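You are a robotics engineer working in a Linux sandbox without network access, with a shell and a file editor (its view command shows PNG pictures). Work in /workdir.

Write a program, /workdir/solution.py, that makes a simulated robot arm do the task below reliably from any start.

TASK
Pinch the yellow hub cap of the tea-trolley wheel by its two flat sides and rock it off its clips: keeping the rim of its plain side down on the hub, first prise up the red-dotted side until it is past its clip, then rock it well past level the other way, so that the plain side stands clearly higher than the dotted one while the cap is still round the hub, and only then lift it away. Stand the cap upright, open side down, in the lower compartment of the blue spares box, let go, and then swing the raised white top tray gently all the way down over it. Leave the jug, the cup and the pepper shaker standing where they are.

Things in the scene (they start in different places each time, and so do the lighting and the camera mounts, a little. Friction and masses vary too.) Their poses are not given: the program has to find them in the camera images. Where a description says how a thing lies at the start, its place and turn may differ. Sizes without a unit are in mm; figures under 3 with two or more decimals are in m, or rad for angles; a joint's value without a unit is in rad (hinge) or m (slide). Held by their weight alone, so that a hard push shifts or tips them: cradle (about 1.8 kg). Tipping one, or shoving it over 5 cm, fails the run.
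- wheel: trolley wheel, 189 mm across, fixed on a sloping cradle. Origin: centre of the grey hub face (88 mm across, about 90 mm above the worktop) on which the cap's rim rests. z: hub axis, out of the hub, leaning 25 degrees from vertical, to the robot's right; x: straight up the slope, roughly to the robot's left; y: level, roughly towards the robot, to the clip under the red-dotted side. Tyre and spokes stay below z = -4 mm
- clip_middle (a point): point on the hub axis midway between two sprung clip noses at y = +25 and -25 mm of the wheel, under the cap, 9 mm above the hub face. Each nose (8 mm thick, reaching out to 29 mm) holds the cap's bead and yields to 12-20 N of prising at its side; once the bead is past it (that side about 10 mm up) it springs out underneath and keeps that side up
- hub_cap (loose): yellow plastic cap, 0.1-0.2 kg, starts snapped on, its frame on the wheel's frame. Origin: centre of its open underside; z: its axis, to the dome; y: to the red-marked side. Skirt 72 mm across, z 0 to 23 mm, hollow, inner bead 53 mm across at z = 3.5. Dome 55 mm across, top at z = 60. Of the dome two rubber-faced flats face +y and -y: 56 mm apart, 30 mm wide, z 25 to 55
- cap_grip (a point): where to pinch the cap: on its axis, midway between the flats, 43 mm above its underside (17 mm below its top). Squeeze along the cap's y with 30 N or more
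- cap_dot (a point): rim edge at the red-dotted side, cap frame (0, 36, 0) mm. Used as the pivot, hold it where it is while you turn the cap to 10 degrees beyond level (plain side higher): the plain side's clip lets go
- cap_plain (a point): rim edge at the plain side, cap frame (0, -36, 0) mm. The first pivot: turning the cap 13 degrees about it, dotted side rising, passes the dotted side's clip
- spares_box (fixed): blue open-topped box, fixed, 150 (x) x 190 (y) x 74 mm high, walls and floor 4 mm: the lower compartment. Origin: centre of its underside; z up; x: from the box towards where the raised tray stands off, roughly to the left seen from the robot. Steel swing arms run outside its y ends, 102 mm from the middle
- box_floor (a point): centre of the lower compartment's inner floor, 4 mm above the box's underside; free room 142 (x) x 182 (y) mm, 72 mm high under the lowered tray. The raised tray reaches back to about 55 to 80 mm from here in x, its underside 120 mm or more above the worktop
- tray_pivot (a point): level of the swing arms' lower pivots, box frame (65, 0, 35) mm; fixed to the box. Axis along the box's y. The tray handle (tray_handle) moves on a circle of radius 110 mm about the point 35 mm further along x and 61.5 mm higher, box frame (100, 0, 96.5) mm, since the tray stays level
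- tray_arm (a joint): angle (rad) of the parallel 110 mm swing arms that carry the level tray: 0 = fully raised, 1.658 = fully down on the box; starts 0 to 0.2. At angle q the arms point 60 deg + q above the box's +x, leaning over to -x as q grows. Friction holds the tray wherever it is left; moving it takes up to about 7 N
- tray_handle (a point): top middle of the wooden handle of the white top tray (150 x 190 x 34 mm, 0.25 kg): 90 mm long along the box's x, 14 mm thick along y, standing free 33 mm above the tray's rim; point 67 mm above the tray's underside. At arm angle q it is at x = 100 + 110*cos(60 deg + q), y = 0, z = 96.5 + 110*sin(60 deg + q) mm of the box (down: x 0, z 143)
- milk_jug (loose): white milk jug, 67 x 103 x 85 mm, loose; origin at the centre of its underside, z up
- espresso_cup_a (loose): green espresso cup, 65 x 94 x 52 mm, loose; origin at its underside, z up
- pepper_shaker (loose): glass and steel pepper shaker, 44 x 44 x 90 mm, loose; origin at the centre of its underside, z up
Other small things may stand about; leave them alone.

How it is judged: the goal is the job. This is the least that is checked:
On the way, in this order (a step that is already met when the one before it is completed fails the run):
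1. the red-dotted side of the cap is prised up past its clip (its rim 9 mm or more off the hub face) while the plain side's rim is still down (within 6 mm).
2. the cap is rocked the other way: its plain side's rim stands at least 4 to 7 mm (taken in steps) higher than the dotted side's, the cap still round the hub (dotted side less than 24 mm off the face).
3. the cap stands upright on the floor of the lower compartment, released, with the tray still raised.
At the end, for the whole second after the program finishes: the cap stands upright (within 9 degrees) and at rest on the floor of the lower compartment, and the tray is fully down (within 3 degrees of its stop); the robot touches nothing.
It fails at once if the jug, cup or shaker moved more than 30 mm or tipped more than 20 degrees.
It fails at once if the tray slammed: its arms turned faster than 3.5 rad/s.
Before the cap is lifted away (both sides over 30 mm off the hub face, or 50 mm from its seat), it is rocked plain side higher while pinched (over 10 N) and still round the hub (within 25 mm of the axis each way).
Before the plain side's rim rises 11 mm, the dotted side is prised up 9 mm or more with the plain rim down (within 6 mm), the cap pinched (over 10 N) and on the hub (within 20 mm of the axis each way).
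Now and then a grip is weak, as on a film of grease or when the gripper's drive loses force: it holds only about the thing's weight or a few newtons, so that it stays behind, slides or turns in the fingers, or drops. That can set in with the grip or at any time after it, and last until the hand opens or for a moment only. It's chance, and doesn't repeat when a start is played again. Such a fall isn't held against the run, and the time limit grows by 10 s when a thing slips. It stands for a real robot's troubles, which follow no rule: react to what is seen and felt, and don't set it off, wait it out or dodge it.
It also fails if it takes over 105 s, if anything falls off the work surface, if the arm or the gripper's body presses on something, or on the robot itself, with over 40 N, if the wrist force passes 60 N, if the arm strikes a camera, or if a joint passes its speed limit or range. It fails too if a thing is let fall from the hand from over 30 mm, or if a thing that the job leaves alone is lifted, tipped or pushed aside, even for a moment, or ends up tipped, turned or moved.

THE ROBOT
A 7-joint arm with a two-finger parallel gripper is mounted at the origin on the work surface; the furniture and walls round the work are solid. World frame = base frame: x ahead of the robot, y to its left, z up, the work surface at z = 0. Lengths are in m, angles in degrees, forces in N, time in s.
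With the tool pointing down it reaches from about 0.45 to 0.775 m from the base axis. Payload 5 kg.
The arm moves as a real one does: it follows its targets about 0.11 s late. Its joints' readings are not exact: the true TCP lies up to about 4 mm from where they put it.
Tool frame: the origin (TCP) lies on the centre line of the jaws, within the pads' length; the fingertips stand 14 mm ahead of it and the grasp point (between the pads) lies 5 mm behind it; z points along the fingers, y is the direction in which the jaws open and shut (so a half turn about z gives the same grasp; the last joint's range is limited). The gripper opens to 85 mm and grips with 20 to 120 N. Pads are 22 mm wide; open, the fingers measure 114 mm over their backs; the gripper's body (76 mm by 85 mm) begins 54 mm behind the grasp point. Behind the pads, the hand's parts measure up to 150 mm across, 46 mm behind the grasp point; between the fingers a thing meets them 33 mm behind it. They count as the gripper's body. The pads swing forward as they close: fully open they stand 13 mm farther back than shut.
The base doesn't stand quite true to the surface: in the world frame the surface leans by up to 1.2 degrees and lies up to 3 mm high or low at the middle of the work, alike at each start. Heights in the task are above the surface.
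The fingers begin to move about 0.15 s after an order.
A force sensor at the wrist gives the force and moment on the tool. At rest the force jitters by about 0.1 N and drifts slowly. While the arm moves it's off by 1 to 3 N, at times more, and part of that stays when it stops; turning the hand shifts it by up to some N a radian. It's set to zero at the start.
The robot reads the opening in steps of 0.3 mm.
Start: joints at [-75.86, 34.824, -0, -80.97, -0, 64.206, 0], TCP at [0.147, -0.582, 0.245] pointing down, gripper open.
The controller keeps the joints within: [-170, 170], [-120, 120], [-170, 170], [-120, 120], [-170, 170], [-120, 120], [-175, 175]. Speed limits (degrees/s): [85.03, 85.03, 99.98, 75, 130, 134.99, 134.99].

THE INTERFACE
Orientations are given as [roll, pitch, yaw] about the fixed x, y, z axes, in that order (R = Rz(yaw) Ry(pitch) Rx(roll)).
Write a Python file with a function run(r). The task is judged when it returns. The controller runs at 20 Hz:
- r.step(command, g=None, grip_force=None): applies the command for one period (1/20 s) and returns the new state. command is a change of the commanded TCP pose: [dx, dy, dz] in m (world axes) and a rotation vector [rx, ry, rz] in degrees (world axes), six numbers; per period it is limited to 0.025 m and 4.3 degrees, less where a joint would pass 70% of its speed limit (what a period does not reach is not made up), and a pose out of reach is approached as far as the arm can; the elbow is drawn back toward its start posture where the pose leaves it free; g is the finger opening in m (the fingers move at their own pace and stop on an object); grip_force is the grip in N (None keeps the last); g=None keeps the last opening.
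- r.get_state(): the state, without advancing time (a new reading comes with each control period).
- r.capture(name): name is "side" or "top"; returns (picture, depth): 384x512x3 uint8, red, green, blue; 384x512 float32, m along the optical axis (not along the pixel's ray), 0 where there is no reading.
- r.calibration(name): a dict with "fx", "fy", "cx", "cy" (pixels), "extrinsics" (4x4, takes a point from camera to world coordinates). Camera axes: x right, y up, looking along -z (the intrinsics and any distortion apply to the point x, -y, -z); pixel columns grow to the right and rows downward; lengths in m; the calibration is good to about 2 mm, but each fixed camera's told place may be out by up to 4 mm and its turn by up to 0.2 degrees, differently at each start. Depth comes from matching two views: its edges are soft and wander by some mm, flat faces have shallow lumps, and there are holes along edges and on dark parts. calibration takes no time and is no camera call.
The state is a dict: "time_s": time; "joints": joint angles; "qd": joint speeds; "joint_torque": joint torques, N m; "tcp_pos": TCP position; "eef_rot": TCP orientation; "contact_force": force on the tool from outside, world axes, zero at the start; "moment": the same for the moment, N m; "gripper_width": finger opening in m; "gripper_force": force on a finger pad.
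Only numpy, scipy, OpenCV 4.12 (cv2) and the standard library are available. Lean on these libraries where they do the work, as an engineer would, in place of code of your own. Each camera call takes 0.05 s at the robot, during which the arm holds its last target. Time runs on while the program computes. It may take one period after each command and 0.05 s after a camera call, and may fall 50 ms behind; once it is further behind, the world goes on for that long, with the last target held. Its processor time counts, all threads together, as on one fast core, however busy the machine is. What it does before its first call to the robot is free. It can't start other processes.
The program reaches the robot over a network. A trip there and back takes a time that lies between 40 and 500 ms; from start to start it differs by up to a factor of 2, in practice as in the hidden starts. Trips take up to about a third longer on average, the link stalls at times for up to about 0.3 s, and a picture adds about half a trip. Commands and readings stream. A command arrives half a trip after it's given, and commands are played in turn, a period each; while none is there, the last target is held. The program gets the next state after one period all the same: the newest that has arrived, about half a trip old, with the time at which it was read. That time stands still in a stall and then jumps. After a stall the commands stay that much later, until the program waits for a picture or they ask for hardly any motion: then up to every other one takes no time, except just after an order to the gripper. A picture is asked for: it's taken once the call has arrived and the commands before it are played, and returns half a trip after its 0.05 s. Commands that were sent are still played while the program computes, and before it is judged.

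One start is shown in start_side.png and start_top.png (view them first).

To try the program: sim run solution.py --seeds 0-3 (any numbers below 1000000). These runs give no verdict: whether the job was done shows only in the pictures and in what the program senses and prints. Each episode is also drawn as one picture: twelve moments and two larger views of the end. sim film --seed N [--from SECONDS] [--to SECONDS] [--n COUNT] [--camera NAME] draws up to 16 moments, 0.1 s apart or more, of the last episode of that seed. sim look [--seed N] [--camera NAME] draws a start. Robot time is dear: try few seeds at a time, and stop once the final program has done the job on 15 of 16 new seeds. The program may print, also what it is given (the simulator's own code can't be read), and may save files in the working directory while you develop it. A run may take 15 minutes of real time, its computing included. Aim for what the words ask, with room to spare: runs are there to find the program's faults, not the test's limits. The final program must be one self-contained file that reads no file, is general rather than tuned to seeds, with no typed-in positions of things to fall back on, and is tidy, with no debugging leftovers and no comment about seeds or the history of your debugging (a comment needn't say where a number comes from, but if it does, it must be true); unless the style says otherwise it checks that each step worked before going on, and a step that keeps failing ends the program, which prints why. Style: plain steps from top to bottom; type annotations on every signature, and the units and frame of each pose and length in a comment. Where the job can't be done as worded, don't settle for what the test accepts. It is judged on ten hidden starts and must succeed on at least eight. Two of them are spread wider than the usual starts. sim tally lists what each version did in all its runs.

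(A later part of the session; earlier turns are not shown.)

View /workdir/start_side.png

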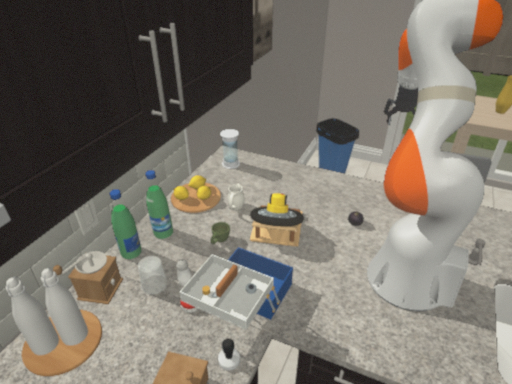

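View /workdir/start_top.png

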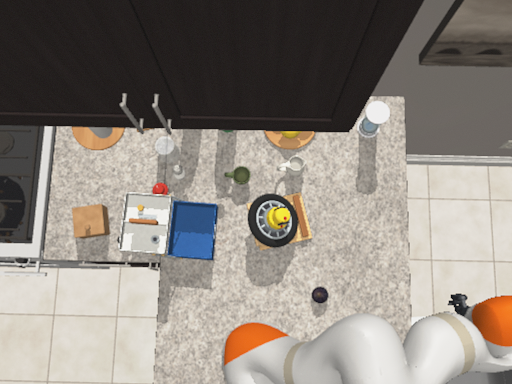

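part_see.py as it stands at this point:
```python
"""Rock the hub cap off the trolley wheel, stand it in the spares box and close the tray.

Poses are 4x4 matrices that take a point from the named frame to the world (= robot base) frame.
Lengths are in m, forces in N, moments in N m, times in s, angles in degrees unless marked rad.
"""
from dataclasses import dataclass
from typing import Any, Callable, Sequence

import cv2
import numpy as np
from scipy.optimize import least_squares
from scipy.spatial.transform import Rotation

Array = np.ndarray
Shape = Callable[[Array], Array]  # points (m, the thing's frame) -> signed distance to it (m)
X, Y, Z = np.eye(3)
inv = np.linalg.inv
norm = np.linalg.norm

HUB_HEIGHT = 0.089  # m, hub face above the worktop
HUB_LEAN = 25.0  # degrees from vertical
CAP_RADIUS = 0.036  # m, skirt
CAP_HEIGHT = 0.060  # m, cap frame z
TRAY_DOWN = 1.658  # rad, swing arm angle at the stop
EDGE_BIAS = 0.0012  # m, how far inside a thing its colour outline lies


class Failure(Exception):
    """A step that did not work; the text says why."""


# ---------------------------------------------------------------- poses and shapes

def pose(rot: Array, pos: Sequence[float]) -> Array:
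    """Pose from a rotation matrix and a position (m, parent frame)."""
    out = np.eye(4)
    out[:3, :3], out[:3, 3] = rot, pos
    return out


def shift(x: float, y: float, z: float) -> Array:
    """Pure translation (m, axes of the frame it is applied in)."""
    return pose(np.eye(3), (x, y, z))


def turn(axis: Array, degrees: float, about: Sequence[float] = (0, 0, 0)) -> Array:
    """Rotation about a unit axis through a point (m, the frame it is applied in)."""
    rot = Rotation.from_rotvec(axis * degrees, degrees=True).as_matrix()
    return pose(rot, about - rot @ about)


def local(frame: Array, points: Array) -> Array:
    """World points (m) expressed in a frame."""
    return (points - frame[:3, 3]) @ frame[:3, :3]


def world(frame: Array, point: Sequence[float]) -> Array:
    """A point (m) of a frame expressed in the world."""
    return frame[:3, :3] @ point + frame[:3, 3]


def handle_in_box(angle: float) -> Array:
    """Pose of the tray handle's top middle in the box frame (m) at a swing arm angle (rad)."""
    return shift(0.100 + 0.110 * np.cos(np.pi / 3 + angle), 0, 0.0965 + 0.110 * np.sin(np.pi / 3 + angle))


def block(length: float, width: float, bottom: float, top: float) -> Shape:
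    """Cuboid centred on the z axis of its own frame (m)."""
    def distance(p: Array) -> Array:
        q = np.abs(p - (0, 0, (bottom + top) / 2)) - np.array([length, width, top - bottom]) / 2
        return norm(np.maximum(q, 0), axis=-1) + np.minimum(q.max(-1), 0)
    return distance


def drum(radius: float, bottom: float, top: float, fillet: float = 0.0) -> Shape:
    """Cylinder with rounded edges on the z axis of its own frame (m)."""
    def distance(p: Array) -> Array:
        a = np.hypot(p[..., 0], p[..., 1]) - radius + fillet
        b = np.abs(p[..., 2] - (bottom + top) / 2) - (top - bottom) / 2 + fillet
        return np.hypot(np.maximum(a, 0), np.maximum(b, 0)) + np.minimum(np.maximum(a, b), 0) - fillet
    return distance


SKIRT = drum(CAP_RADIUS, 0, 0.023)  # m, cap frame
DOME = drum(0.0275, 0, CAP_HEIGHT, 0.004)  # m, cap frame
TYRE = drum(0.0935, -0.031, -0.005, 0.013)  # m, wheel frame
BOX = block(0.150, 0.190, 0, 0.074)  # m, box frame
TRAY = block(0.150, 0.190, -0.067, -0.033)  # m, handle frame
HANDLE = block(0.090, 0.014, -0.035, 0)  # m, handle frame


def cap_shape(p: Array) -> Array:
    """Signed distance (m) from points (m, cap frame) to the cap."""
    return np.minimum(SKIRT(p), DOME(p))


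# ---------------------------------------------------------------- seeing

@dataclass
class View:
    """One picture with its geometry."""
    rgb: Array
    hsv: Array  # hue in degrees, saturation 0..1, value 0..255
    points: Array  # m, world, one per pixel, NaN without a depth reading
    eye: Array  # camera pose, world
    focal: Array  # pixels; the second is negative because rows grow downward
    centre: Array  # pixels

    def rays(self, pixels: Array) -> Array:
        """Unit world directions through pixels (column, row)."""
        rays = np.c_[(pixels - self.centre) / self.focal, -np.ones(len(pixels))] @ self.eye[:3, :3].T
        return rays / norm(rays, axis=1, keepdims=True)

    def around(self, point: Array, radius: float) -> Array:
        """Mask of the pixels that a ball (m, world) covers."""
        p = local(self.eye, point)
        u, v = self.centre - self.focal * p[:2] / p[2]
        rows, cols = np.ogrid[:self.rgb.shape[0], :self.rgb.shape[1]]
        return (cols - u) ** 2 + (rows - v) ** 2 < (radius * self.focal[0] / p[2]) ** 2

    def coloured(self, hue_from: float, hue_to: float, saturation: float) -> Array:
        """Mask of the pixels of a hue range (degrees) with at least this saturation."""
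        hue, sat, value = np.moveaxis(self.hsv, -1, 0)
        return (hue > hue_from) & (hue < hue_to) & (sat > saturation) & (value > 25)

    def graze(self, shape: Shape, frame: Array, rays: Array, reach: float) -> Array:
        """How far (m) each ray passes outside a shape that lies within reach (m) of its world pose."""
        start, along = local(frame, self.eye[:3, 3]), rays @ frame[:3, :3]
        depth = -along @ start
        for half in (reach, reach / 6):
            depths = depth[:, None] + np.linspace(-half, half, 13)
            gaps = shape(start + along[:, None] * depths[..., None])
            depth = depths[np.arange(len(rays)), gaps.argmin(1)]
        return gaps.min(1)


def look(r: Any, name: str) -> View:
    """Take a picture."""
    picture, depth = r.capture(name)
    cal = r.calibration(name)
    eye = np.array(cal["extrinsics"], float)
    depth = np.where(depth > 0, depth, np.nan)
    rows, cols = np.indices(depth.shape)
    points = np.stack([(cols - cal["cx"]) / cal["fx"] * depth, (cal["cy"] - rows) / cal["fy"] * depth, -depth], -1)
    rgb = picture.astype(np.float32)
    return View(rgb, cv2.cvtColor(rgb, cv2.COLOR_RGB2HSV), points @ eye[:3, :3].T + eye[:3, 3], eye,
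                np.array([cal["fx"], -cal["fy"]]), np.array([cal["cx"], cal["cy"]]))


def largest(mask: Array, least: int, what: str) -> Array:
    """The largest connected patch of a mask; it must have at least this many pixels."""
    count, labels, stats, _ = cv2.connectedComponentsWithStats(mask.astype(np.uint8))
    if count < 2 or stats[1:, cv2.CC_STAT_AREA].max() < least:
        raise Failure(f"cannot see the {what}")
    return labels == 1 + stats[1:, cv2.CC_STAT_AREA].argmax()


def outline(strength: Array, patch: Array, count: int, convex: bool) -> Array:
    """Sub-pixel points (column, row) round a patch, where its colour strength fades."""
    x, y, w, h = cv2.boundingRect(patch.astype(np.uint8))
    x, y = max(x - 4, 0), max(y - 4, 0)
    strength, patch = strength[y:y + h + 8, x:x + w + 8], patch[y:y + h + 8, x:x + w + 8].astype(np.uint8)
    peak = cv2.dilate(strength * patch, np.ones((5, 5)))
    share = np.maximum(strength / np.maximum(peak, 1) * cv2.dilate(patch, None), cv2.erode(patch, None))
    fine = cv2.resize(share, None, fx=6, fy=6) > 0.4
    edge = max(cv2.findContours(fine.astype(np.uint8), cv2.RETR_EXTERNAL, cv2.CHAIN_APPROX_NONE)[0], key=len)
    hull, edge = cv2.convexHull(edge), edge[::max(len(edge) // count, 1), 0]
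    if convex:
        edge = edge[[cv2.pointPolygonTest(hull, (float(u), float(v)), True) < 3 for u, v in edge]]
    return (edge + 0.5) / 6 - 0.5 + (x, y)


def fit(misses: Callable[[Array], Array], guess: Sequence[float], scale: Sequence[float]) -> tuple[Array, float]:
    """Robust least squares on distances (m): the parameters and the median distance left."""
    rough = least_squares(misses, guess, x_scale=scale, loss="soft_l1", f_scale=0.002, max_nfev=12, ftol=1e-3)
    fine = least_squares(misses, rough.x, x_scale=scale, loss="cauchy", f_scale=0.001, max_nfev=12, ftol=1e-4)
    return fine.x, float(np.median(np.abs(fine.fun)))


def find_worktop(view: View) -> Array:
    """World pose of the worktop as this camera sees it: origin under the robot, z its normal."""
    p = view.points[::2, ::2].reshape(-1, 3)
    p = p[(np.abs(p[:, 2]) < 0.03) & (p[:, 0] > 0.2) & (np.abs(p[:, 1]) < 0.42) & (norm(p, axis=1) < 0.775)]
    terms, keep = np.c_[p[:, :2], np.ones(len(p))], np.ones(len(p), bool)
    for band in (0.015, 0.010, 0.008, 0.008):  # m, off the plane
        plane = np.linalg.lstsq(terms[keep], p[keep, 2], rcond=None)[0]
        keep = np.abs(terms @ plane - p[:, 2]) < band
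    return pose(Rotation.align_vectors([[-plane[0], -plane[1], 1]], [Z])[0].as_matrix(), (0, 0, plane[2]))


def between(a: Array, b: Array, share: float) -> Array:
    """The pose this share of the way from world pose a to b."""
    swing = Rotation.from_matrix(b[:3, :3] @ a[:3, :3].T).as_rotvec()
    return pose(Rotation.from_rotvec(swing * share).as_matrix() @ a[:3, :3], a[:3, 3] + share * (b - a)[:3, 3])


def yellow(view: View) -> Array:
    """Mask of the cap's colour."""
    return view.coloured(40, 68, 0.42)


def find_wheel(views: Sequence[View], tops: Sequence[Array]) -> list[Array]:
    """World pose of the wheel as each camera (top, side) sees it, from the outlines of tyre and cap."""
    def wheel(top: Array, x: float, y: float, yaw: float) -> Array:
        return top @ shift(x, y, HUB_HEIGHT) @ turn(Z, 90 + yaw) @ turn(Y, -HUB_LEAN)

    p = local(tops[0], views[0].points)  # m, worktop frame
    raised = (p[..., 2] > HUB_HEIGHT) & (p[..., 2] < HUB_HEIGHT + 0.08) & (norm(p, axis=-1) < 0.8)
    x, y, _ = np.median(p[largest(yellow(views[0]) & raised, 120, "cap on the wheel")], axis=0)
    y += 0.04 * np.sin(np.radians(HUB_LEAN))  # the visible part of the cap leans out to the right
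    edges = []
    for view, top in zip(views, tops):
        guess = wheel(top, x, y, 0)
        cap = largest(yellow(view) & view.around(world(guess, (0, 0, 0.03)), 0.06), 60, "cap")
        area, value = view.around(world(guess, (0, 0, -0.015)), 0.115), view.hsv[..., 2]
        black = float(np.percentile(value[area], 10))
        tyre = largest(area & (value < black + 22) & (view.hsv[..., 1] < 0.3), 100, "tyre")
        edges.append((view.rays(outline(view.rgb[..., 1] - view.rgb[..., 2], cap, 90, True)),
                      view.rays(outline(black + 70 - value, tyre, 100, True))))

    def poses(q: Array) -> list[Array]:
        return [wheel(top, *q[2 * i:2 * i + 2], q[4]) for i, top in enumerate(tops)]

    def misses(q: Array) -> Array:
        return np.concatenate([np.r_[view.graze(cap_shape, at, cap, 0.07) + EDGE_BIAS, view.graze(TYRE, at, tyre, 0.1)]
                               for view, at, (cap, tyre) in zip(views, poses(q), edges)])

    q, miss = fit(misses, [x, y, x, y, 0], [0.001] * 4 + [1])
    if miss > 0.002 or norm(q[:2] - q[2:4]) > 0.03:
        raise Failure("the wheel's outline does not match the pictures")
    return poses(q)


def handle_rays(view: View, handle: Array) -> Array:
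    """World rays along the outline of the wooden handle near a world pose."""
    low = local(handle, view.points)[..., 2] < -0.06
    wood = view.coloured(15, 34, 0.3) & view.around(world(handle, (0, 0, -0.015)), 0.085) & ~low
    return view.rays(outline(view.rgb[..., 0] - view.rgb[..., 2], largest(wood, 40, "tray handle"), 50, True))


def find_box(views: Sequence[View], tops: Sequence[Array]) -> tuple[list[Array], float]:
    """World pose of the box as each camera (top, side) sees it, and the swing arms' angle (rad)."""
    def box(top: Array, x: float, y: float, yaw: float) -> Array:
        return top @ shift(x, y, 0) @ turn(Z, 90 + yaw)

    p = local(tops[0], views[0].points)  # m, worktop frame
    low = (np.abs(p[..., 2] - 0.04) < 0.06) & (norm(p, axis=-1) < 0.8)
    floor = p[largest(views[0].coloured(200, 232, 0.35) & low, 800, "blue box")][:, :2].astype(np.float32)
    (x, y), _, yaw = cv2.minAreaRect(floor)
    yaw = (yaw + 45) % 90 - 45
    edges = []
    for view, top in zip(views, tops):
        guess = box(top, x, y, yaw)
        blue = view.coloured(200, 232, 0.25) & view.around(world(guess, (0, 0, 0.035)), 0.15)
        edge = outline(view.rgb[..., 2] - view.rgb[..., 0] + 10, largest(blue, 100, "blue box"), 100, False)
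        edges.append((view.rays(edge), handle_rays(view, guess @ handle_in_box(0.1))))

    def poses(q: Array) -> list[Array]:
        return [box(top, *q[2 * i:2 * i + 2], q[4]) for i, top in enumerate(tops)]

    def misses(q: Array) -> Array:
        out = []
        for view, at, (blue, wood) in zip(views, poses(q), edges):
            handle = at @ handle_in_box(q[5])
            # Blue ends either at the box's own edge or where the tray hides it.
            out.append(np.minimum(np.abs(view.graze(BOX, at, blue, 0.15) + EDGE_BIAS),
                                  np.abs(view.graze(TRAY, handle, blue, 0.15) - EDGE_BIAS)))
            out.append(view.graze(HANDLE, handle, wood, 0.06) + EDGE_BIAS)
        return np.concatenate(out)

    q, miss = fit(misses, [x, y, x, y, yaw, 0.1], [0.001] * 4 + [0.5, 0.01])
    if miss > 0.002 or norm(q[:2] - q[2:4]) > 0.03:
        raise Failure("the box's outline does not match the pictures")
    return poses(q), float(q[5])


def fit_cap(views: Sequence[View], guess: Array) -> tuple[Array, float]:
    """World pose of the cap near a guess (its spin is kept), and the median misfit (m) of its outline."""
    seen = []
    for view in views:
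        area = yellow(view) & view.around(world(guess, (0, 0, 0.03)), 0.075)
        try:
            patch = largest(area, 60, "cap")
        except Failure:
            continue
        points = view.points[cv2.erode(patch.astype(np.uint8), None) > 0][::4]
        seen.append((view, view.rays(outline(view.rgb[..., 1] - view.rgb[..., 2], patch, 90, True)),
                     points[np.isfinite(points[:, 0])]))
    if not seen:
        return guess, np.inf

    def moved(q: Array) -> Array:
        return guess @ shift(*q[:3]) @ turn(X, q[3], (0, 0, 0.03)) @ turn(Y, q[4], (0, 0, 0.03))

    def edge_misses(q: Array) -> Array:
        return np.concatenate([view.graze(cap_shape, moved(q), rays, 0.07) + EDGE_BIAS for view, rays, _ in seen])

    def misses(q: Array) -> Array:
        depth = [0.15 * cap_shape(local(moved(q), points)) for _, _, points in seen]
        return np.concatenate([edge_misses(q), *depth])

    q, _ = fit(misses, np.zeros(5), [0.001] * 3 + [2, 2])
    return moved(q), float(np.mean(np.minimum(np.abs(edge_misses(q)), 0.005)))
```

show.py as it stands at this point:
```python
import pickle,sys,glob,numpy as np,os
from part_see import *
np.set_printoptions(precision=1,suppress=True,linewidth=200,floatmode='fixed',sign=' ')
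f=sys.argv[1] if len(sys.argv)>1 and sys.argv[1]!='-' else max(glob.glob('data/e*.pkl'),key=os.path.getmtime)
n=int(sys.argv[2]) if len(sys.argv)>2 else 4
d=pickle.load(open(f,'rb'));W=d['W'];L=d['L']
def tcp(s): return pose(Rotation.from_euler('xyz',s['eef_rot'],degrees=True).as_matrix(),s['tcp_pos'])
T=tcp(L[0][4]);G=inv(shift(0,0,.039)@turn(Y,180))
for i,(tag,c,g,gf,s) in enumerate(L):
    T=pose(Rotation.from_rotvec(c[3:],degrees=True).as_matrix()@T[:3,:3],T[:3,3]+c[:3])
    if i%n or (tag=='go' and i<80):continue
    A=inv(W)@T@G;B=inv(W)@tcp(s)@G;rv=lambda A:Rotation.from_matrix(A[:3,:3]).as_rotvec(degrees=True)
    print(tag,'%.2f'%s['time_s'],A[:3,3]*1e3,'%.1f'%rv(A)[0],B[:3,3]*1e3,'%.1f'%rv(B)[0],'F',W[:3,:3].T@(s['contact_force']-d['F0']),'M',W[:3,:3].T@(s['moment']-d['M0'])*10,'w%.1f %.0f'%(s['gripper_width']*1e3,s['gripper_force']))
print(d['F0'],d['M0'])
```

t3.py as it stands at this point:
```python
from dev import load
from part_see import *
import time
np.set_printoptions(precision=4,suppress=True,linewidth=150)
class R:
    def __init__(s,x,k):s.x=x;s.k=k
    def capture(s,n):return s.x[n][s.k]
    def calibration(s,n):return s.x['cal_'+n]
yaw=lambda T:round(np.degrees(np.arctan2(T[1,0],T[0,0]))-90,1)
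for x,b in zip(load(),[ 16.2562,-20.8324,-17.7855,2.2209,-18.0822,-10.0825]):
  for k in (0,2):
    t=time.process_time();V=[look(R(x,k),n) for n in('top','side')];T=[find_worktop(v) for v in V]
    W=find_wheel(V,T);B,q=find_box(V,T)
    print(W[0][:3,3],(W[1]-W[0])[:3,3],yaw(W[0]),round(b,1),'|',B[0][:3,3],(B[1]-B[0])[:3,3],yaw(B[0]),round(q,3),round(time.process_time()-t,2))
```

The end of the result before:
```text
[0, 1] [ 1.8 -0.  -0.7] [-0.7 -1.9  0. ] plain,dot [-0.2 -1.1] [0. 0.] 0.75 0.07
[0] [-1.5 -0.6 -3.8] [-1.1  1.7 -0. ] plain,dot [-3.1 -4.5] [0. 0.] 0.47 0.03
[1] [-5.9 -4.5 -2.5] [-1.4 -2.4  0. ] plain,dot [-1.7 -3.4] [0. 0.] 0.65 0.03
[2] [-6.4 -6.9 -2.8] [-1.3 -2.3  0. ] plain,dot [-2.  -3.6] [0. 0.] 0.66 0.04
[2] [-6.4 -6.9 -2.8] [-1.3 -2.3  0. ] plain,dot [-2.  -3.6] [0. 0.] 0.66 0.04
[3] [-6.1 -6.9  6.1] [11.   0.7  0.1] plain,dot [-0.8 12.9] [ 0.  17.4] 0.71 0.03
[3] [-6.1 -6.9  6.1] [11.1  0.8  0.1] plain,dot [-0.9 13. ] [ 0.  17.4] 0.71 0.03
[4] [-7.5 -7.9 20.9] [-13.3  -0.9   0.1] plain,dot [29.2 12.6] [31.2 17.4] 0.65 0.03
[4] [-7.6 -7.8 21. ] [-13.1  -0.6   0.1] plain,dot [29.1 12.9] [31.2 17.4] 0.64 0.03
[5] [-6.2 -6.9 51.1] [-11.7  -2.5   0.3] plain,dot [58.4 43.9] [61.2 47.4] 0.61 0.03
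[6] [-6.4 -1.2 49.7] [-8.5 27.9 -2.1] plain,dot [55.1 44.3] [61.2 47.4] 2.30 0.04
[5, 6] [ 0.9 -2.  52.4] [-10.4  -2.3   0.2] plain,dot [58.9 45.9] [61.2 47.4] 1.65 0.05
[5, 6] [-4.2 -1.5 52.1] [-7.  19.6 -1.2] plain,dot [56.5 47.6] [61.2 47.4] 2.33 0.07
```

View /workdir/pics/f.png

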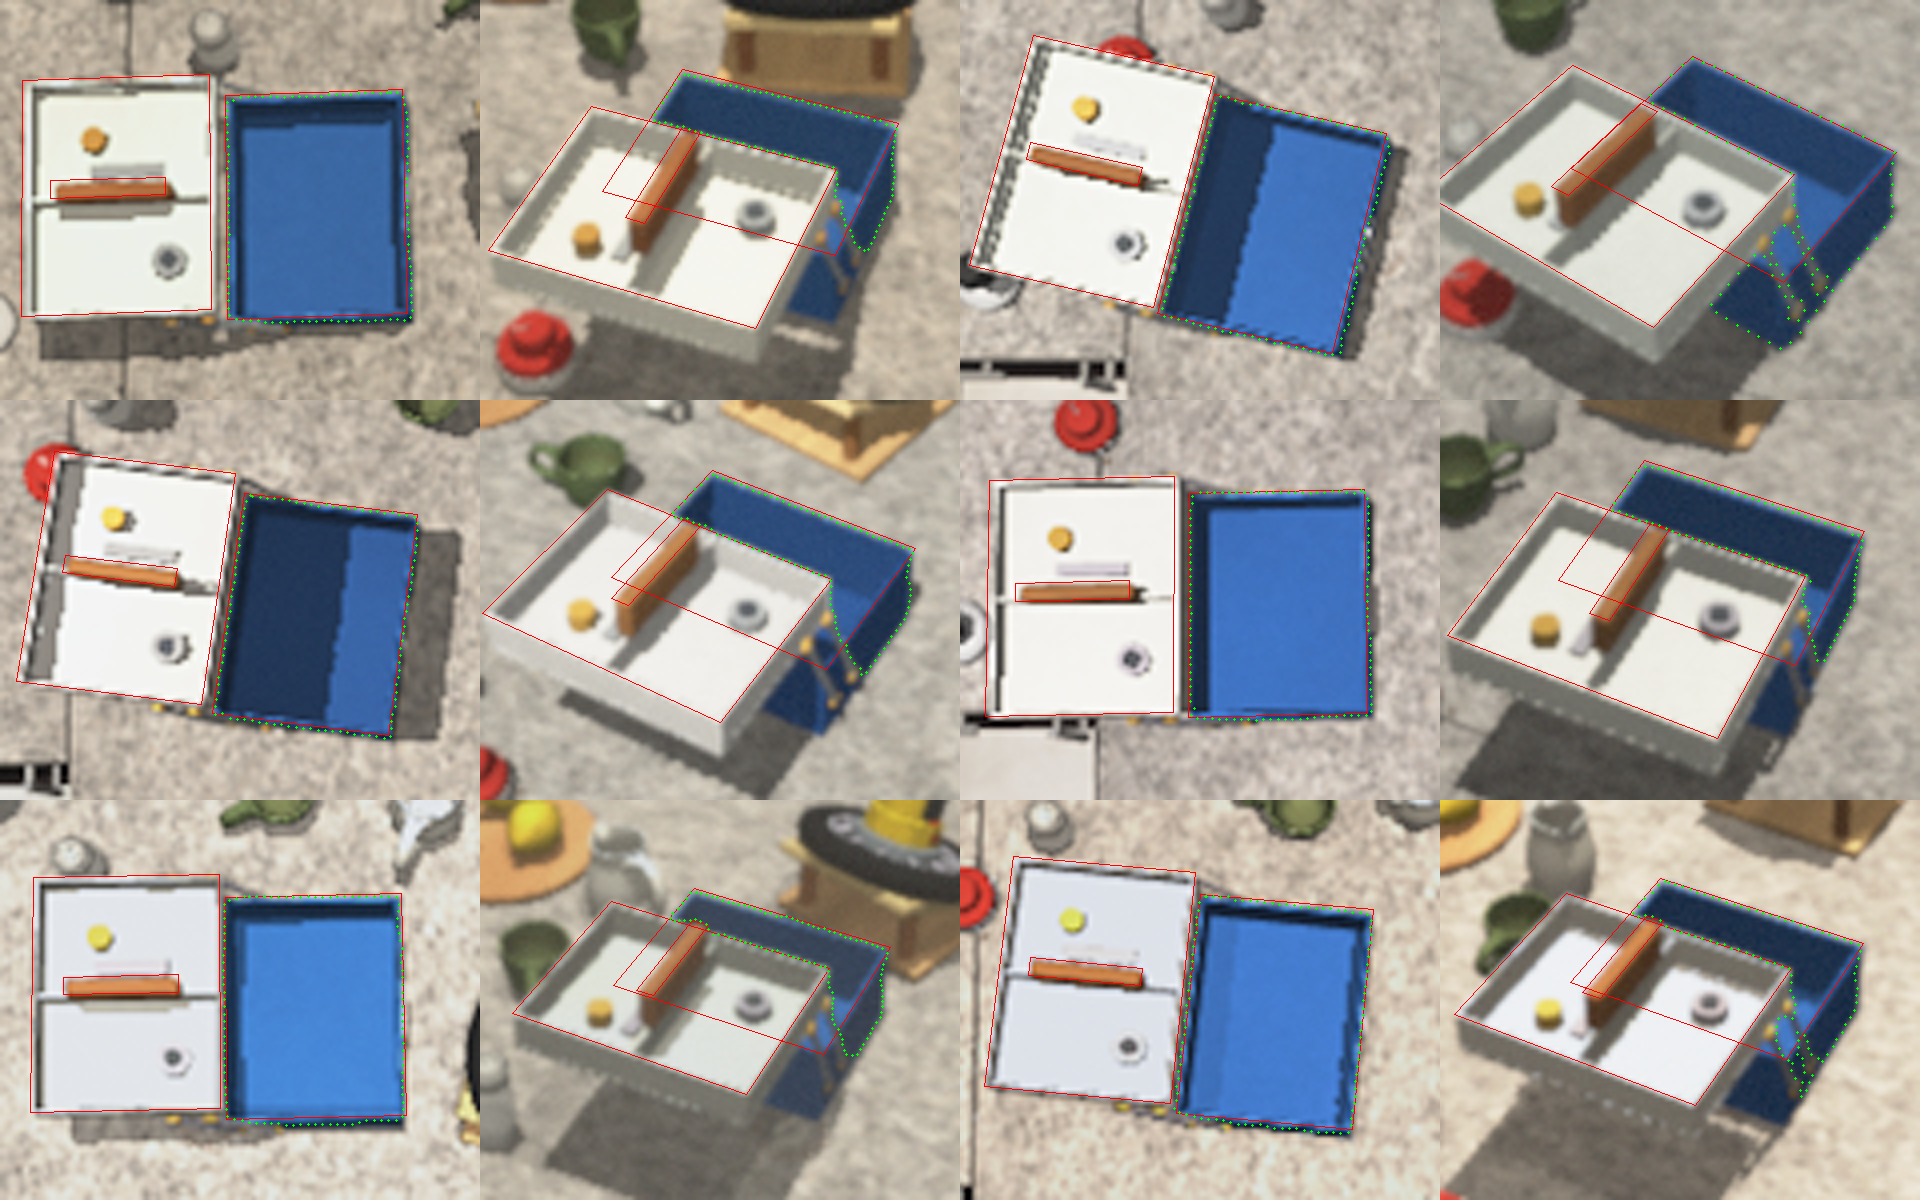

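```bash
cd /workdir; python3 - <<'E'
s=open('part_see.py').read()
s=s[:s.index('def fit_cap')]
s=s.replace('''            out.append(np.minimum(np.abs(view.graze(BOX, at, blue, 0.15) + EDGE_BIAS),
                                  np.abs(view.graze(TRAY, handle, blue, 0.15) - EDGE_BIAS)))
''','''            out.append(np.maximum(view.graze(BOX, at, blue, 0.15), -view.graze(TRAY, handle, blue, 0.15)) + EDGE_BIAS)
''')
s=s.replace('''def look(r: Any, name: str) -> View:
    """Take a picture."""''','''def look(r: Any, name: str, correction: Array) -> View:
    """Take a picture; the correction (m, world) is applied to the camera's told pose."""''').replace('eye = np.array(cal["extrinsics"], float)','eye = correction @ cal["extrinsics"]')
s=s.replace('''HANDLE = block''','''TRAY_HOLLOW = block(0.144, 0.184, -0.064, 0)  # m, handle frame
HANDLE = block''')
s+='''def fit_cap(views: Sequence[View], guess: Array, depth_weight: float) -> tuple[Array, float]:
    """World pose of the cap near a guess (whose spin is kept), and the misfit (m; inf if it is not there)."""
    seen = []
    for view in views:
        try:
            patch = largest(yellow(view) & view.around(world(guess, (0, 0, 0.03)), 0.07), 60, "cap")
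        except Failure:
            continue
        points = view.points[cv2.erode(patch.astype(np.uint8), None) > 0][::4]
        seen.append((view, view.rays(outline(view.rgb[..., 1] - view.rgb[..., 2], patch, 90, True)),
                     points[np.isfinite(points[:, 0])]))
    if not seen:
        return guess, np.inf

    def moved(q: Array) -> Array:
        return guess @ shift(*q[:3]) @ turn(X, q[3], (0, 0, 0.03)) @ turn(Y, q[4], (0, 0, 0.03))

    def misses(q: Array) -> Array:
        at = moved(q)
        edges = [view.graze(cap_shape, at, rays, 0.07) + EDGE_BIAS for view, rays, _ in seen]
        depths = [depth_weight * cap_shape(local(at, points)) for _, _, points in seen if depth_weight]
        return np.concatenate([*edges, *depths, 0.5 * q[:3]])  # the guess settles what one view leaves open

    q, _ = fit(misses, np.zeros(5), [0.001] * 3 + [2, 2])
    return moved(q), float(np.mean(np.minimum(np.abs(misses(q)), 0.005)))


def tray_angle(view: View, box: Array) -> float:
    """Swing arm angle (rad) at which the white tray best matches the depth picture; box is its world pose."""
    p = local(box, view.points[(view.hsv[..., 1] < 0.25) & (view.hsv[..., 2] > 75)])  # m, box frame
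    p = p[(np.abs(p[:, 0] - 0.08) < 0.17) & (np.abs(p[:, 1]) < 0.085) & (np.abs(p[:, 2] - 0.12) < 0.065)][::3]
    if len(p) < 50:
        raise Failure("cannot see the tray")
    angles, scores = np.arange(-0.1, TRAY_DOWN + 0.1, 0.015), []
    for angle in angles:
        q = local(handle_in_box(angle), p)
        scores.append(np.exp(-(np.maximum(TRAY(q), -TRAY_HOLLOW(q)) / 0.006) ** 2).sum())
    return float(angles[np.argmax(scores)])


@dataclass
class Scene:
    """What the first pictures showed."""
    worktop: Array  # world pose
    wheel: Array  # world pose
    box: Array  # world pose
    tray: float  # rad, swing arm angle
    at_wheel: dict[str, Array]  # per camera, the world correction that makes it agree on the wheel
    at_box: dict[str, Array]  # the same for the box


def survey(r: Any) -> Scene:
    """Find worktop, wheel, box and tray; the two cameras' placing errors are averaged."""
    names, trouble = ("top", "side"), None
    for _ in range(TRIES):
        views = [look(r, name, np.eye(4)) for name in names]
        tops = [find_worktop(view) for view in views]
        try:
            wheels, (boxes, tray) = find_wheel(views, tops), find_box(views, tops)
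        except Failure as why:
            trouble = why
            continue
        wheel, box = between(*wheels, 0.5), between(*boxes, 0.5)
        return Scene(between(*tops, 0.5), wheel, box, tray,
                     {name: wheel @ inv(seen) for name, seen in zip(names, wheels)},
                     {name: box @ inv(seen) for name, seen in zip(names, boxes)})
    raise trouble

'''
s=s.replace("EDGE_BIAS = 0.0012","TRIES = 4\nEDGE_BIAS = 0.0012")
open('part_see.py','w').write(s)
E
cat > part_act.py <<'E'

# ---------------------------------------------------------------- moving and feeling

class Arm:
    """The robot, driven by absolute world poses of the TCP."""

    def __init__(self, r: Any) -> None:
        self.r = r
        self.state = r.get_state()
        self.target = self.measured()  # world pose last commanded
        self.zero = np.zeros(3)  # N, world: the force reading that counts as no contact
        self.fresh = True  # whether the last period brought a new reading
        self.held: tuple[float, float] | None = None  # least finger opening (m) and pad force (N) of a sound grip

    def measured(self) -> Array:
        """World pose of the TCP by the newest reading."""
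        return pose(Rotation.from_euler("xyz", self.state["eef_rot"], degrees=True).as_matrix(), self.state["tcp_pos"])

    def force(self, frame: Array) -> Array:
        """Contact force (N) along the axes of a world pose."""
        return frame[:3, :3].T @ (self.state["contact_force"] - self.zero)

    def tare(self) -> None:
        """Count the present force as no contact."""
        self.zero = np.array(self.state["contact_force"])

    def send(self, target: Array, opening: float | None = None, grip: float | None = None) -> None:
        """Command a world pose, and perhaps a finger opening (m) and grip (N), for one period."""
        swing = Rotation.from_matrix(target[:3, :3] @ self.target[:3, :3].T).as_rotvec(degrees=True)
        before = self.state["time_s"]
        self.state = self.r.step(np.r_[(target - self.target)[:3, 3], swing], opening, grip)
        self.target, self.fresh = target, self.state["time_s"] > before
        if self.held and (self.state["gripper_width"] < self.held[0] or self.state["gripper_force"] < self.held[1]):
            self.held = None
            raise Slip("the grip gave way")

    def glide(self, goal: Array, seconds: float = 0.0, opening: float | None = None) -> None:
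        """Move smoothly through free space to a world pose, swinging round the base rather than past it."""
        start = self.target
        swing = np.degrees(np.arctan2(goal[1, 3], goal[0, 3]) - np.arctan2(start[1, 3], start[0, 3]))
        unswung = turn(Z, -swing) @ goal
        twist = np.degrees(Rotation.from_matrix(unswung[:3, :3] @ start[:3, :3].T).magnitude())
        seconds = max(seconds, 0.3 + norm((goal - start)[:3, 3]) / 0.22, 0.3 + twist / 40, abs(swing) / 28)
        for share in ease(seconds):
            self.send(turn(Z, swing * share) @ between(start, unswung, share), opening)
            if norm(self.force(goal)) > BUMP:
                self.send(self.measured())
                raise Slip("the hand bumped into something")

    def settle(self) -> None:
        """Wait until the free arm has come to its target; make up any motion that was cut short."""
        goal = self.target
        for _ in range(2):
            for _ in range(30):
                self.send(goal)
                if norm((self.measured() - goal)[:3, 3]) < 0.0003 and np.abs(self.state["qd"]).max() < 0.5:
                    return
            self.target = self.measured()
            self.glide(goal)
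        raise Failure("the arm cannot reach its target")

    def follow(self, path: Sequence[Array], give: Callable[[int], tuple[Array, Array]], push: float = 0.0) -> None:
        """Follow world poses, one a period, while giving way to contact forces.

        give(i) is a world pose and the yield (m/s per N) along its axes; push (N) is kept up against its z.
        """
        offset = np.zeros(3)  # m, world
        for i, planned in enumerate(path):
            axes, rates = give(i)
            if self.fresh:
                offset += axes[:3, :3] @ np.clip((self.force(axes) - push * Z) * rates, -0.003, 0.003) * PERIOD
            self.send(shift(*offset) @ planned)
            if norm(self.force(axes)) > JAM:
                self.send(self.measured())
                raise Slip("the motion jammed")

    def touch(self, direction: Array, reach: float, force: float) -> bool:
        """Creep along a world direction for up to reach (m) until this force (N) resists; True if it did.

        The command never leads the last reading by more than LEAD, which bounds the force whatever the delay.
        """
        start, gone = self.target, 0.0
        for _ in range(int(reach / 0.0008 / PERIOD)):
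            arrived = (self.measured() - start)[:3, 3] @ direction
            if (self.zero - self.state["contact_force"]) @ direction > force:
                self.send(shift(*direction * arrived) @ start)
                return True
            if arrived > reach:
                break
            gone = min(gone + 0.003 * PERIOD, arrived + LEAD)
            self.send(shift(*direction * gone) @ start)
        return False

    def pinch(self, width: float, grip: float, slack: float) -> None:
        """Close on a thing this wide (m, give or take slack), centring the hand on it by feel; grip in N."""
        self.settle()
        self.tare()
        opening = width + 0.020
        while opening > width - 0.008 and self.state["gripper_force"] < 3:
            side = self.force(self.target)[1]
            if abs(side) > 1.5:  # one finger has touched: the gap left at the other tells the offset
                offset = np.sign(side) * max(self.state["gripper_width"] - width + 0.001, 0) / 2
                self.glide(self.target @ shift(0, offset, 0), 0.4, opening + 0.002)
                break
            opening -= 0.008 * PERIOD
            self.send(self.target, opening, 20)
        for squeeze, periods in ((20, 14), (grip, 22)):
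            self.send(self.target, 0.0, squeeze)
            self.follow([self.target] * periods, lambda _: (self.target, YIELD))
        if abs(self.state["gripper_width"] - width) > slack:
            raise Slip("the fingers did not close on the thing")
        if self.state["gripper_force"] < 0.6 * grip:
            raise Slip("the grip is weak")
        self.held = (width - slack, 0.4 * grip)

    def release(self, opening: float) -> None:
        """Open the fingers to this width (m) and wait until they are there."""
        self.held = None
        for _ in range(50):
            self.send(self.target, opening)
            if self.state["gripper_width"] > opening - 0.004:
                self.tare()
                return
        raise Failure("the gripper does not open")

    def rise(self, height: float) -> None:
        """Move straight up until the TCP is at this height (m, world)."""
        if self.target[2, 3] < height:
            self.glide(shift(0, 0, height - self.target[2, 3]) @ self.target)


def ease(seconds: float) -> Array:
    """Shares from 0 to 1, one a period, that start and end gently."""
    count = int(np.ceil(seconds / PERIOD))
    return 0.5 - 0.5 * np.cos(np.pi * np.arange(1, count + 1) / count)


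# ---------------------------------------------------------------- the cap

def rim_heights(scene: Scene, cap: Array) -> tuple[float, float]:
    """Heights (m, wheel frame) of the plain and the dotted rim of a cap at a world pose."""
    on_wheel = inv(scene.wheel) @ cap
    return world(on_wheel, CAP_PLAIN)[2], world(on_wheel, CAP_DOT)[2]


def see_held_cap(arm: Arm, scene: Scene, in_hand: Array) -> Array:
    """World pose of the held cap by the side camera; in_hand is its expected pose in the tool frame."""
    cap, miss = fit_cap([look(arm.r, "side", scene.at_wheel["side"])], arm.target @ in_hand, 0)
    if miss > 0.0025:
        raise Slip("the cap is not in the hand")
    return cap


def pinch_cap_on_hub(arm: Arm, cap: Array) -> None:
    """Come in low from the downhill side, under the wall cupboard, and pinch the flats of a cap (world pose)."""
    arm.glide(cap @ shift(-0.05, 0, 0.04) @ GRIP, opening=OPEN)
    arm.glide(cap @ shift(0, 0, 0.028) @ GRIP)
    arm.glide(cap @ GRIP, 0.9)
    arm.pinch(CAP_WIDTH, CAP_SQUEEZE, 0.006)


def prise_dotted_side(arm: Arm, scene: Scene, cap: Array, in_hand: Array) -> None:
    """Turn the cap (world pose) about its plain rim, pressed onto the hub, until the dotted side is past its clip."""
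    plain, _ = rim_heights(scene, cap)
    seated = plain < 0.005
    tilt = np.degrees(np.arcsin((PRISED - plain) / (2 * CAP_RADIUS)))
    pivot = arm.target @ inv(GRIP) @ shift(*CAP_PLAIN)  # world pose at the plain rim
    goal = pose((scene.wheel @ turn(X, tilt))[:3, :3], pivot[:3, 3])
    path = [between(pivot, goal, share) @ inv(pivot) @ arm.target for share in ease(4.5)]
    arm.follow(path, lambda _: (scene.wheel, YIELD), push=5.0 if seated else 0.0)
    plain, dotted = rim_heights(scene, see_held_cap(arm, scene, in_hand))
    print(f"prised: plain rim {plain * 1000:.0f} mm, dotted rim {dotted * 1000:.0f} mm off the hub")
    if dotted < 0.012 or (seated and plain > 0.005):
        raise Slip("the dotted side did not come up on its own")


def rock_plain_side(arm: Arm, scene: Scene, in_hand: Array) -> None:
    """Turn the cap about its dotted rim to well past level, so that the plain side's clip lets go."""
    pivot = arm.target @ inv(GRIP) @ shift(*CAP_DOT)  # world pose at the dotted rim
    goal = pose((scene.wheel @ turn(X, -PAST_LEVEL))[:3, :3], pivot[:3, 3])
    path = [between(pivot, goal, share) @ inv(pivot) @ arm.target for share in ease(4.5)]
    arm.follow(path, lambda _: (scene.wheel, YIELD * (1, 1, 0.3)))
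    plain, dotted = rim_heights(scene, see_held_cap(arm, scene, in_hand))
    print(f"rocked: plain rim {plain * 1000:.0f} mm, dotted rim {dotted * 1000:.0f} mm off the hub")
    if plain - dotted < 0.009 or not 0.012 < dotted < 0.023:
        raise Slip("the cap did not follow the hand off its clips")


def take_cap_off_hub(arm: Arm, scene: Scene, cap: Array) -> Array:
    """Pinch, prise, rock and lift the cap (world pose); returns its pose in the tool frame."""
    pinch_cap_on_hub(arm, cap)
    in_hand = inv(arm.target) @ cap
    prise_dotted_side(arm, scene, cap, in_hand)
    rock_plain_side(arm, scene, in_hand)
    arm.held = (0.045, 0.0)  # from here on the box is the best place to set a slipping cap down
    arm.glide(shift(*0.022 * scene.wheel[:3, 2]) @ arm.target, 0.9)
    return in_hand


def stand_cap_in_box(arm: Arm, scene: Scene, in_hand: Array) -> None:
    """Carry the held cap over the box, lower it until the floor is felt, and let go."""
    outward = np.clip(0.445 - norm(scene.box[:2, 3]), 0, 0.02)  # m, box frame -y: keeps the spot within reach
    spot = scene.box @ shift(-0.010, -outward, 0.004)  # world pose of the cap on the floor, clear of the tray
    over = spot @ shift(0, 0, CARRY) @ GRIP
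    here = arm.target[:2, 3]
    here = here * np.clip(norm(here), 0.45, 0.52) / norm(here)  # m, world: in reach and clear of the cupboard
    arm.glide(pose(over[:3, :3], (*here, over[2, 3])))
    arm.glide(over)
    seen = inv(spot) @ see_held_cap(arm, scene, in_hand)
    lowest = seen[2, 3] - CAP_RADIUS * norm(seen[:2, 2])  # m, the rim's lowest point over the floor
    sag = max(CARRY - lowest - 0.002, 0)  # m, how far the cap has slid or turned down in the fingers
    arm.glide(spot @ shift(0, 0, 0.007 + sag) @ GRIP, 1.5)
    arm.settle()
    arm.tare()
    felt = arm.touch(-spot[:3, 2], 0.016 + sag, 3.0)
    height = local(spot, world(arm.target @ inv(GRIP), (0, 0, 0)))[2]
    print(f"set down: floor {'felt' if felt else 'not felt'} at {height * 1000:+.1f} mm, sag {sag * 1000:.0f} mm")
    arm.release(OPEN)


def cap_stands_in_box(scene: Scene, cap: Array) -> bool:
    """Whether a cap at this world pose is upright on the box floor."""
    in_box = inv(scene.box) @ cap
    return bool(in_box[2, 2] > np.cos(np.radians(15)) and (np.abs(in_box[:3, 3]) < (0.05, 0.07, 0.02)).all())


def find_cap(arm: Arm, scene: Scene, near: Array) -> tuple[Array, View]:
    """World pose of the cap that was last near a world point (m), however it lies, and the top view of it."""
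    in_box = norm(local(scene.box, near)[:2]) < 0.1
    views = [look(arm.r, name, (scene.at_box if in_box else scene.at_wheel)[name]) for name in ("top", "side")]
    top = views[0]
    count, labels, stats, _ = cv2.connectedComponentsWithStats((yellow(top) & (top.points[..., 2] < 0.2)).astype("u1"))
    middles = [np.median(top.points[labels == i], axis=0) for i in range(1, count) if stats[i, cv2.CC_STAT_AREA] > 150]
    if not middles:
        raise Failure("cannot see the cap")
    middle = min(middles, key=lambda p: norm(p[:2] - near[:2])) - 0.025 * Z  # m, world
    ways = [scene.box, scene.wheel, scene.box @ turn(X, 180)]
    ways += [scene.box @ turn(Z, heading) @ turn(Y, 100) for heading in range(0, 360, 60)]
    fits = [fit_cap(views, pose(way[:3, :3], middle) @ shift(0, 0, -0.03), 0.15) for way in ways]
    return min(fits, key=lambda result: result[1])[0], top


def stow_cap(arm: Arm, scene: Scene) -> None:
    """Get the cap from the hub into the box, going back for it whenever it slips."""
    cap = scene.wheel
    for _ in range(TRIES):
        try:
            in_hand = take_cap_off_hub(arm, scene, cap)
            stand_cap_in_box(arm, scene, in_hand)
            left_at = arm.target[:3, 3]
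            arm.rise(CLEAR)
            arm.glide(above_handle(scene, scene.tray), opening=HANDLE_OPEN)
        except Slip as why:
            print(f"{why}; looking for the cap")
            left_at = arm.target[:3, 3]
            arm.release(OPEN)
            arm.glide(arm.target @ shift(0, 0, -0.03))
            arm.glide(turn(Z, -25) @ scene.wheel @ shift(0, 0, 0.09) @ GRIP)
        cap, _ = find_cap(arm, scene, left_at)
        print("cap", np.round((inv(scene.box) @ cap)[:3, 2:].T, 3), np.round((inv(scene.wheel) @ cap)[:3, 2:].T, 3))
        if cap_stands_in_box(scene, cap):
            return
        if norm(local(scene.wheel, cap[:3, 3])) > 0.03:
            raise Failure("the cap is off the hub")
        cap = pose(Rotation.align_vectors([cap[:3, 2]], [scene.wheel[:3, 2]])[0].as_matrix() @ scene.wheel[:3, :3], cap[:3, 3])
    raise Failure("the cap keeps slipping")


# ---------------------------------------------------------------- the tray

def above_handle(scene: Scene, angle: float) -> Array:
    """World pose of the TCP just over the handle at a swing arm angle (rad)."""
    return scene.box @ handle_in_box(angle) @ shift(0, 0, 0.04) @ HANDLE_GRIP


def see_tray(arm: Arm, scene: Scene) -> float:
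    """Swing arm angle (rad) by the side camera."""
    return tray_angle(look(arm.r, "side", scene.at_box["side"]), scene.box)


def swing_tray(arm: Arm, scene: Scene, start: float, end: float) -> None:
    """Lead the held handle along its arc between two angles (rad), giving way across the arc."""
    angles = start + (end - start) * ease(0.6 + (end - start) / 0.28)
    grasp = inv(scene.box @ handle_in_box(start)) @ arm.target  # TCP pose in the handle frame
    axes = [scene.box @ turn(Y, 30 - np.degrees(angle)) for angle in angles]  # world, z along the swing arms
    arm.follow([scene.box @ handle_in_box(angle) @ grasp for angle in angles], lambda i: (axes[i], YIELD * (0, 1, 1)))


def lower_tray(arm: Arm, scene: Scene, angle: float) -> None:
    """Pinch the handle at this angle (rad), swing it down in stages and press it onto its stop."""
    arm.glide(above_handle(scene, angle), opening=HANDLE_OPEN)
    arm.glide(scene.box @ handle_in_box(angle) @ HANDLE_GRIP, 0.8)
    arm.pinch(HANDLE_WIDTH, HANDLE_SQUEEZE, 0.005)
    # Each stage drops less than the room over the handle, so a tray left behind is seen before it is struck.
    for stage in (0.65, 1.05, 1.35, TRAY_DOWN - 0.06):
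        if stage > angle + 0.02:
            swing_tray(arm, scene, angle, stage)
            angle, seen = stage, see_tray(arm, scene)
            print("tray", angle, seen)
            if angle - seen > 0.12:
                raise Slip("the tray stayed behind")
    down = -(scene.box @ turn(Y, 30 - np.degrees(TRAY_DOWN)))[:3, 0]  # world, along the arc at its end
    if not arm.touch(down, 0.110 * (TRAY_DOWN - angle) + 0.010, 13.0):
        raise Slip("the tray's stop was not felt")


def close_tray(arm: Arm, scene: Scene) -> None:
    """Swing the tray all the way down, taking hold again whenever the handle slips."""
    angle = scene.tray
    for _ in range(TRIES):
        try:
            lower_tray(arm, scene, angle)
            on_stop = True
        except Slip as why:
            print(f"{why}; looking at the tray")
            on_stop = False
        arm.release(HANDLE_OPEN)
        arm.rise(arm.target[2, 3] + 0.06)
        angle = min(see_tray(arm, scene), TRAY_DOWN)
        print("tray", angle)
        if on_stop and angle > TRAY_DOWN - 0.1:
            return
    raise Failure("the tray does not come down")


def run(r: Any) -> None:
    """Do the job, or stop and say why not."""
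    arm = Arm(r)
    try:
        scene = survey(r)
        stow_cap(arm, scene)
        close_tray(arm, scene)
        print("done: the cap stands in the box and the tray is down")
    except Failure as why:
        print(f"stopped: {why}")
E
python3 - <<'E'
s=open('/workdir/part_see.py').read()
s=s.replace('''    """A step that did not work; the text says why."""
''','''    """A step that did not work; the text says why."""


class Slip(Failure):
    """A step that did not work but may be tried again after a fresh look."""
''')
s=s.replace('''

def cap_shape''','''

GRIP = shift(0, 0, 0.040) @ turn(Y, 180)  # TCP pose in the cap frame: pads on the flats, tips clear of the skirt
HANDLE_GRIP = shift(0, 0, -0.008) @ turn(Y, 180)  # TCP pose in the handle frame


def cap_shape''',1).replace('# m, handle frame\n\n\nGRIP','# m, handle frame\nGRIP')
s=s.replace('''TRIES = 4
''','''CAP_WIDTH = 0.056  # m, across the flats
CAP_PLAIN = (0, -CAP_RADIUS, 0)  # m, cap frame
CAP_DOT = (0, CAP_RADIUS, 0)  # m, cap frame
HANDLE_WIDTH = 0.014  # m

PRISED = 0.017  # m, wheel frame z: where the dotted rim is brought (13.7 degrees of tilt)
PAST_LEVEL = 11.0  # degrees, plain side higher
CARRY = 0.140  # m, underside of the carried cap over the box floor: clears the tyre
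CLEAR = 0.240  # m, world z of a TCP that clears everything on the worktop
OPEN, HANDLE_OPEN = 0.085, 0.045  # m, finger openings
CAP_SQUEEZE, HANDLE_SQUEEZE = 50.0, 30.0  # N
PERIOD = 0.05  # s
YIELD = np.array([1e-4, 1e-4, 5e-5])  # m/s per N along x, y, z: slow enough for a stiff arm half a second late
LEAD = 0.0008  # m
BUMP, JAM = 20.0, 35.0  # N, forces that end a free and a guided move
TRIES = 4
''')
open('/workdir/part_see.py','w').write(s)
E
cat > log_tail.py <<'E'

import pickle,os,inspect
class Log:
    def __init__(s,r): s.r=r;s.L=[];s.C=[]
    def tag(s):
        f=inspect.currentframe().f_back.f_back;n=[]
        while f and f.f_code.co_name!='run': n.append(f.f_code.co_name);f=f.f_back
        return '/'.join(x[:10] for x in n[1:3][::-1])
    def step(s,c,g=None,grip_force=None):
        st=s.r.step(c,g,grip_force);s.L.append((s.tag(),np.array(c),g,grip_force,st));return st
    def get_state(s): return s.r.get_state()
    def calibration(s,n): return s.r.calibration(n)
    def capture(s,n):
        c=s.r.capture(n);s.C.append((len(s.L),n,c));return c
_run=run;_survey=survey;OUT={}
def survey(r):
    sc=_survey(r);OUT['scene']=dict(sc.__dict__);return sc
def run(r0):
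    r=Log(r0)
    try: _run(r)
    finally:
        f='data/r%d.pkl'%int(abs(r.calibration('top')['extrinsics'][0][3])*1e6);print(f)
        pickle.dump(dict(L=r.L,C=r.C,cal={n:r.calibration(n) for n in('top','side')},**OUT),open(f,'wb'))
E
cat > mk.sh <<'E'
cat part_see.py part_act.py > solution.py; cat solution.py log_tail.py > logged.py
E
cat > show.py <<'E'
import pickle,sys,glob,numpy as np,os,re
from solution import *
np.set_printoptions(precision=1,suppress=True,linewidth=200,floatmode='fixed',sign=' ')
f=sys.argv[1] if sys.argv[1]!='-' else max(glob.glob('data/r*.pkl'),key=os.path.getmtime)
n=int(sys.argv[2]);t0,t1=(float(sys.argv[3]),float(sys.argv[4])) if len(sys.argv)>3 else (0,999)
d=pickle.load(open(f,'rb'));L=d['L'];S=d['scene']
def tcp(s): return pose(Rotation.from_euler('xyz',s['eef_rot'],degrees=True).as_matrix(),s['tcp_pos'])
last=None;acc=[]
for i,(tag,c,g,gf,s) in enumerate(L):
    T=tcp(s);W=S['wheel'] if norm((T-S['wheel'])[:2,3])<.1 else S['box']
    F=W[:3,:3].T@s['contact_force'];B=inv(W)@T@inv(GRIP)
    line=(tag,'%.2f'%s['time_s'],B[:3,3]*1e3,'%.1f'%Rotation.from_matrix(B[:3,:3]).as_rotvec(degrees=True)[0],'F',F,'w%.1f %.0f'%(s['gripper_width']*1e3,s['gripper_force']))
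    if n==0:
        acc.append(F)
        if i+1==len(L) or L[i+1][0]!=tag: print(*line,'min',np.min(acc,0),'max',np.max(acc,0));acc=[]
    elif i%n==0 and t0<s['time_s']<t1: print(*line)
E
sh mk.sh; sed -i 's/look(R(x,k),n)/look(R(x,k),n,np.eye(4))/' t3.py;  OMP_NUM_THREADS=1 OPENBLAS_NUM_THREADS=1 python3 t3.py; sed -i 's/_run=run;/_run=run;/' log_tail.py;  sim run logged.py --seeds 3; python3 show.py - 0
```

```text
[ 0.5031 -0.0573  0.0876] [ 0.0035 -0.0052  0.002 ] 17.2 16.3 | [0.4677 0.1809 0.0032] [ 0.0007 -0.0112  0.0008] 0.9 0.051 0.26
[ 0.5031 -0.0573  0.0873] [ 0.0023 -0.0054  0.0025] 17.5 16.3 | [0.4677 0.1809 0.003 ] [ 0.0006 -0.011   0.0011] 0.9 0.052 0.25
[ 0.4702 -0.3111  0.0819] [-0.0046  0.0077 -0.0025] -20.7 -20.8 | [0.4252 0.2177 0.0028] [-0.0066  0.0019 -0.0037] -12.6 0.18 0.21
[ 0.4703 -0.3112  0.0815] [-0.0044  0.0075 -0.0022] -20.6 -20.8 | [0.4251 0.2172 0.0032] [-0.006  -0.0013 -0.0043] -12.6 0.15 0.21
[ 0.4701 -0.1745  0.0895] [-0.0002  0.0113 -0.0034] -15.6 -17.8 | [0.4303 0.1272 0.0062] [-0.0008  0.0047 -0.0038] -8.8 0.073 0.2
[ 0.4701 -0.1745  0.0892] [-0.0003  0.0117 -0.0029] -15.5 -17.8 | [0.4305 0.1273 0.0057] [-0.001   0.0048 -0.0032] -8.7 0.074 0.22
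[ 0.5338 -0.0948  0.0889] [0.0011 0.0028 0.0007] 2.5 2.2 | [0.395  0.1785 0.0048] [ 0.0019 -0.0038 -0.0008] 0.6 0.068 0.19
[ 0.5337 -0.0949  0.0889] [0.0011 0.0028 0.0008] 2.4 2.2 | [0.3949 0.1785 0.0053] [ 0.0017 -0.0034 -0.001 ] 0.6 0.068 0.2
[ 0.4319 -0.1751  0.0825] [0.0057 0.0015 0.0004] -17.4 -18.1 | [ 0.485   0.0458 -0.0033] [ 0.0042 -0.0039  0.0007] -0.4 0.065 0.21
[ 0.4318 -0.1751  0.0824] [0.0056 0.0014 0.0006] -17.2 -18.1 | [ 0.4853  0.0459 -0.0032] [ 0.0036 -0.0042  0.0006] -0.5 0.065 0.22
[ 0.476  -0.2699  0.0855] [0.001  0.0034 0.0015] -8.2 -10.1 | [0.4485 0.0798 0.0027] [-0.0008 -0.0005  0.0008] -6.3 0.074 0.19
[ 0.4759 -0.27    0.0855] [0.0015 0.0035 0.0015] -8.4 -10.1 | [0.4484 0.0798 0.0027] [-0.0006 -0.0004  0.001 ] -6.4 0.072 0.17
seed 3: stopped at 15.46 s: the arm or the gripper's body pressed on something with over 40 N (arm wrist2 on light_rails_c0) (15.46 s, 0.23 s of it while the program computed)
  peaks (forces smoothed over 0.04 s; joint_speed as a share of its limit): {'wrist_N': 27.92, 'joint_speed': 0.25}
seed 3 drawn, picture: /workdir/pics/film_8_3.png
1 run
Traceback (most recent call last):
  File "/workdir/show.py", line 4, in <module>
    f=sys.argv[1] if sys.argv[1]!='-' else max(glob.glob('data/r*.pkl'),key=os.path.getmtime)
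                                           ~~~^^^^^^^^^^^^^^^^^^^^^^^^^^^^^^^^^^^^^^^^^^^^^^^
ValueError: max() iterable argument is empty
```

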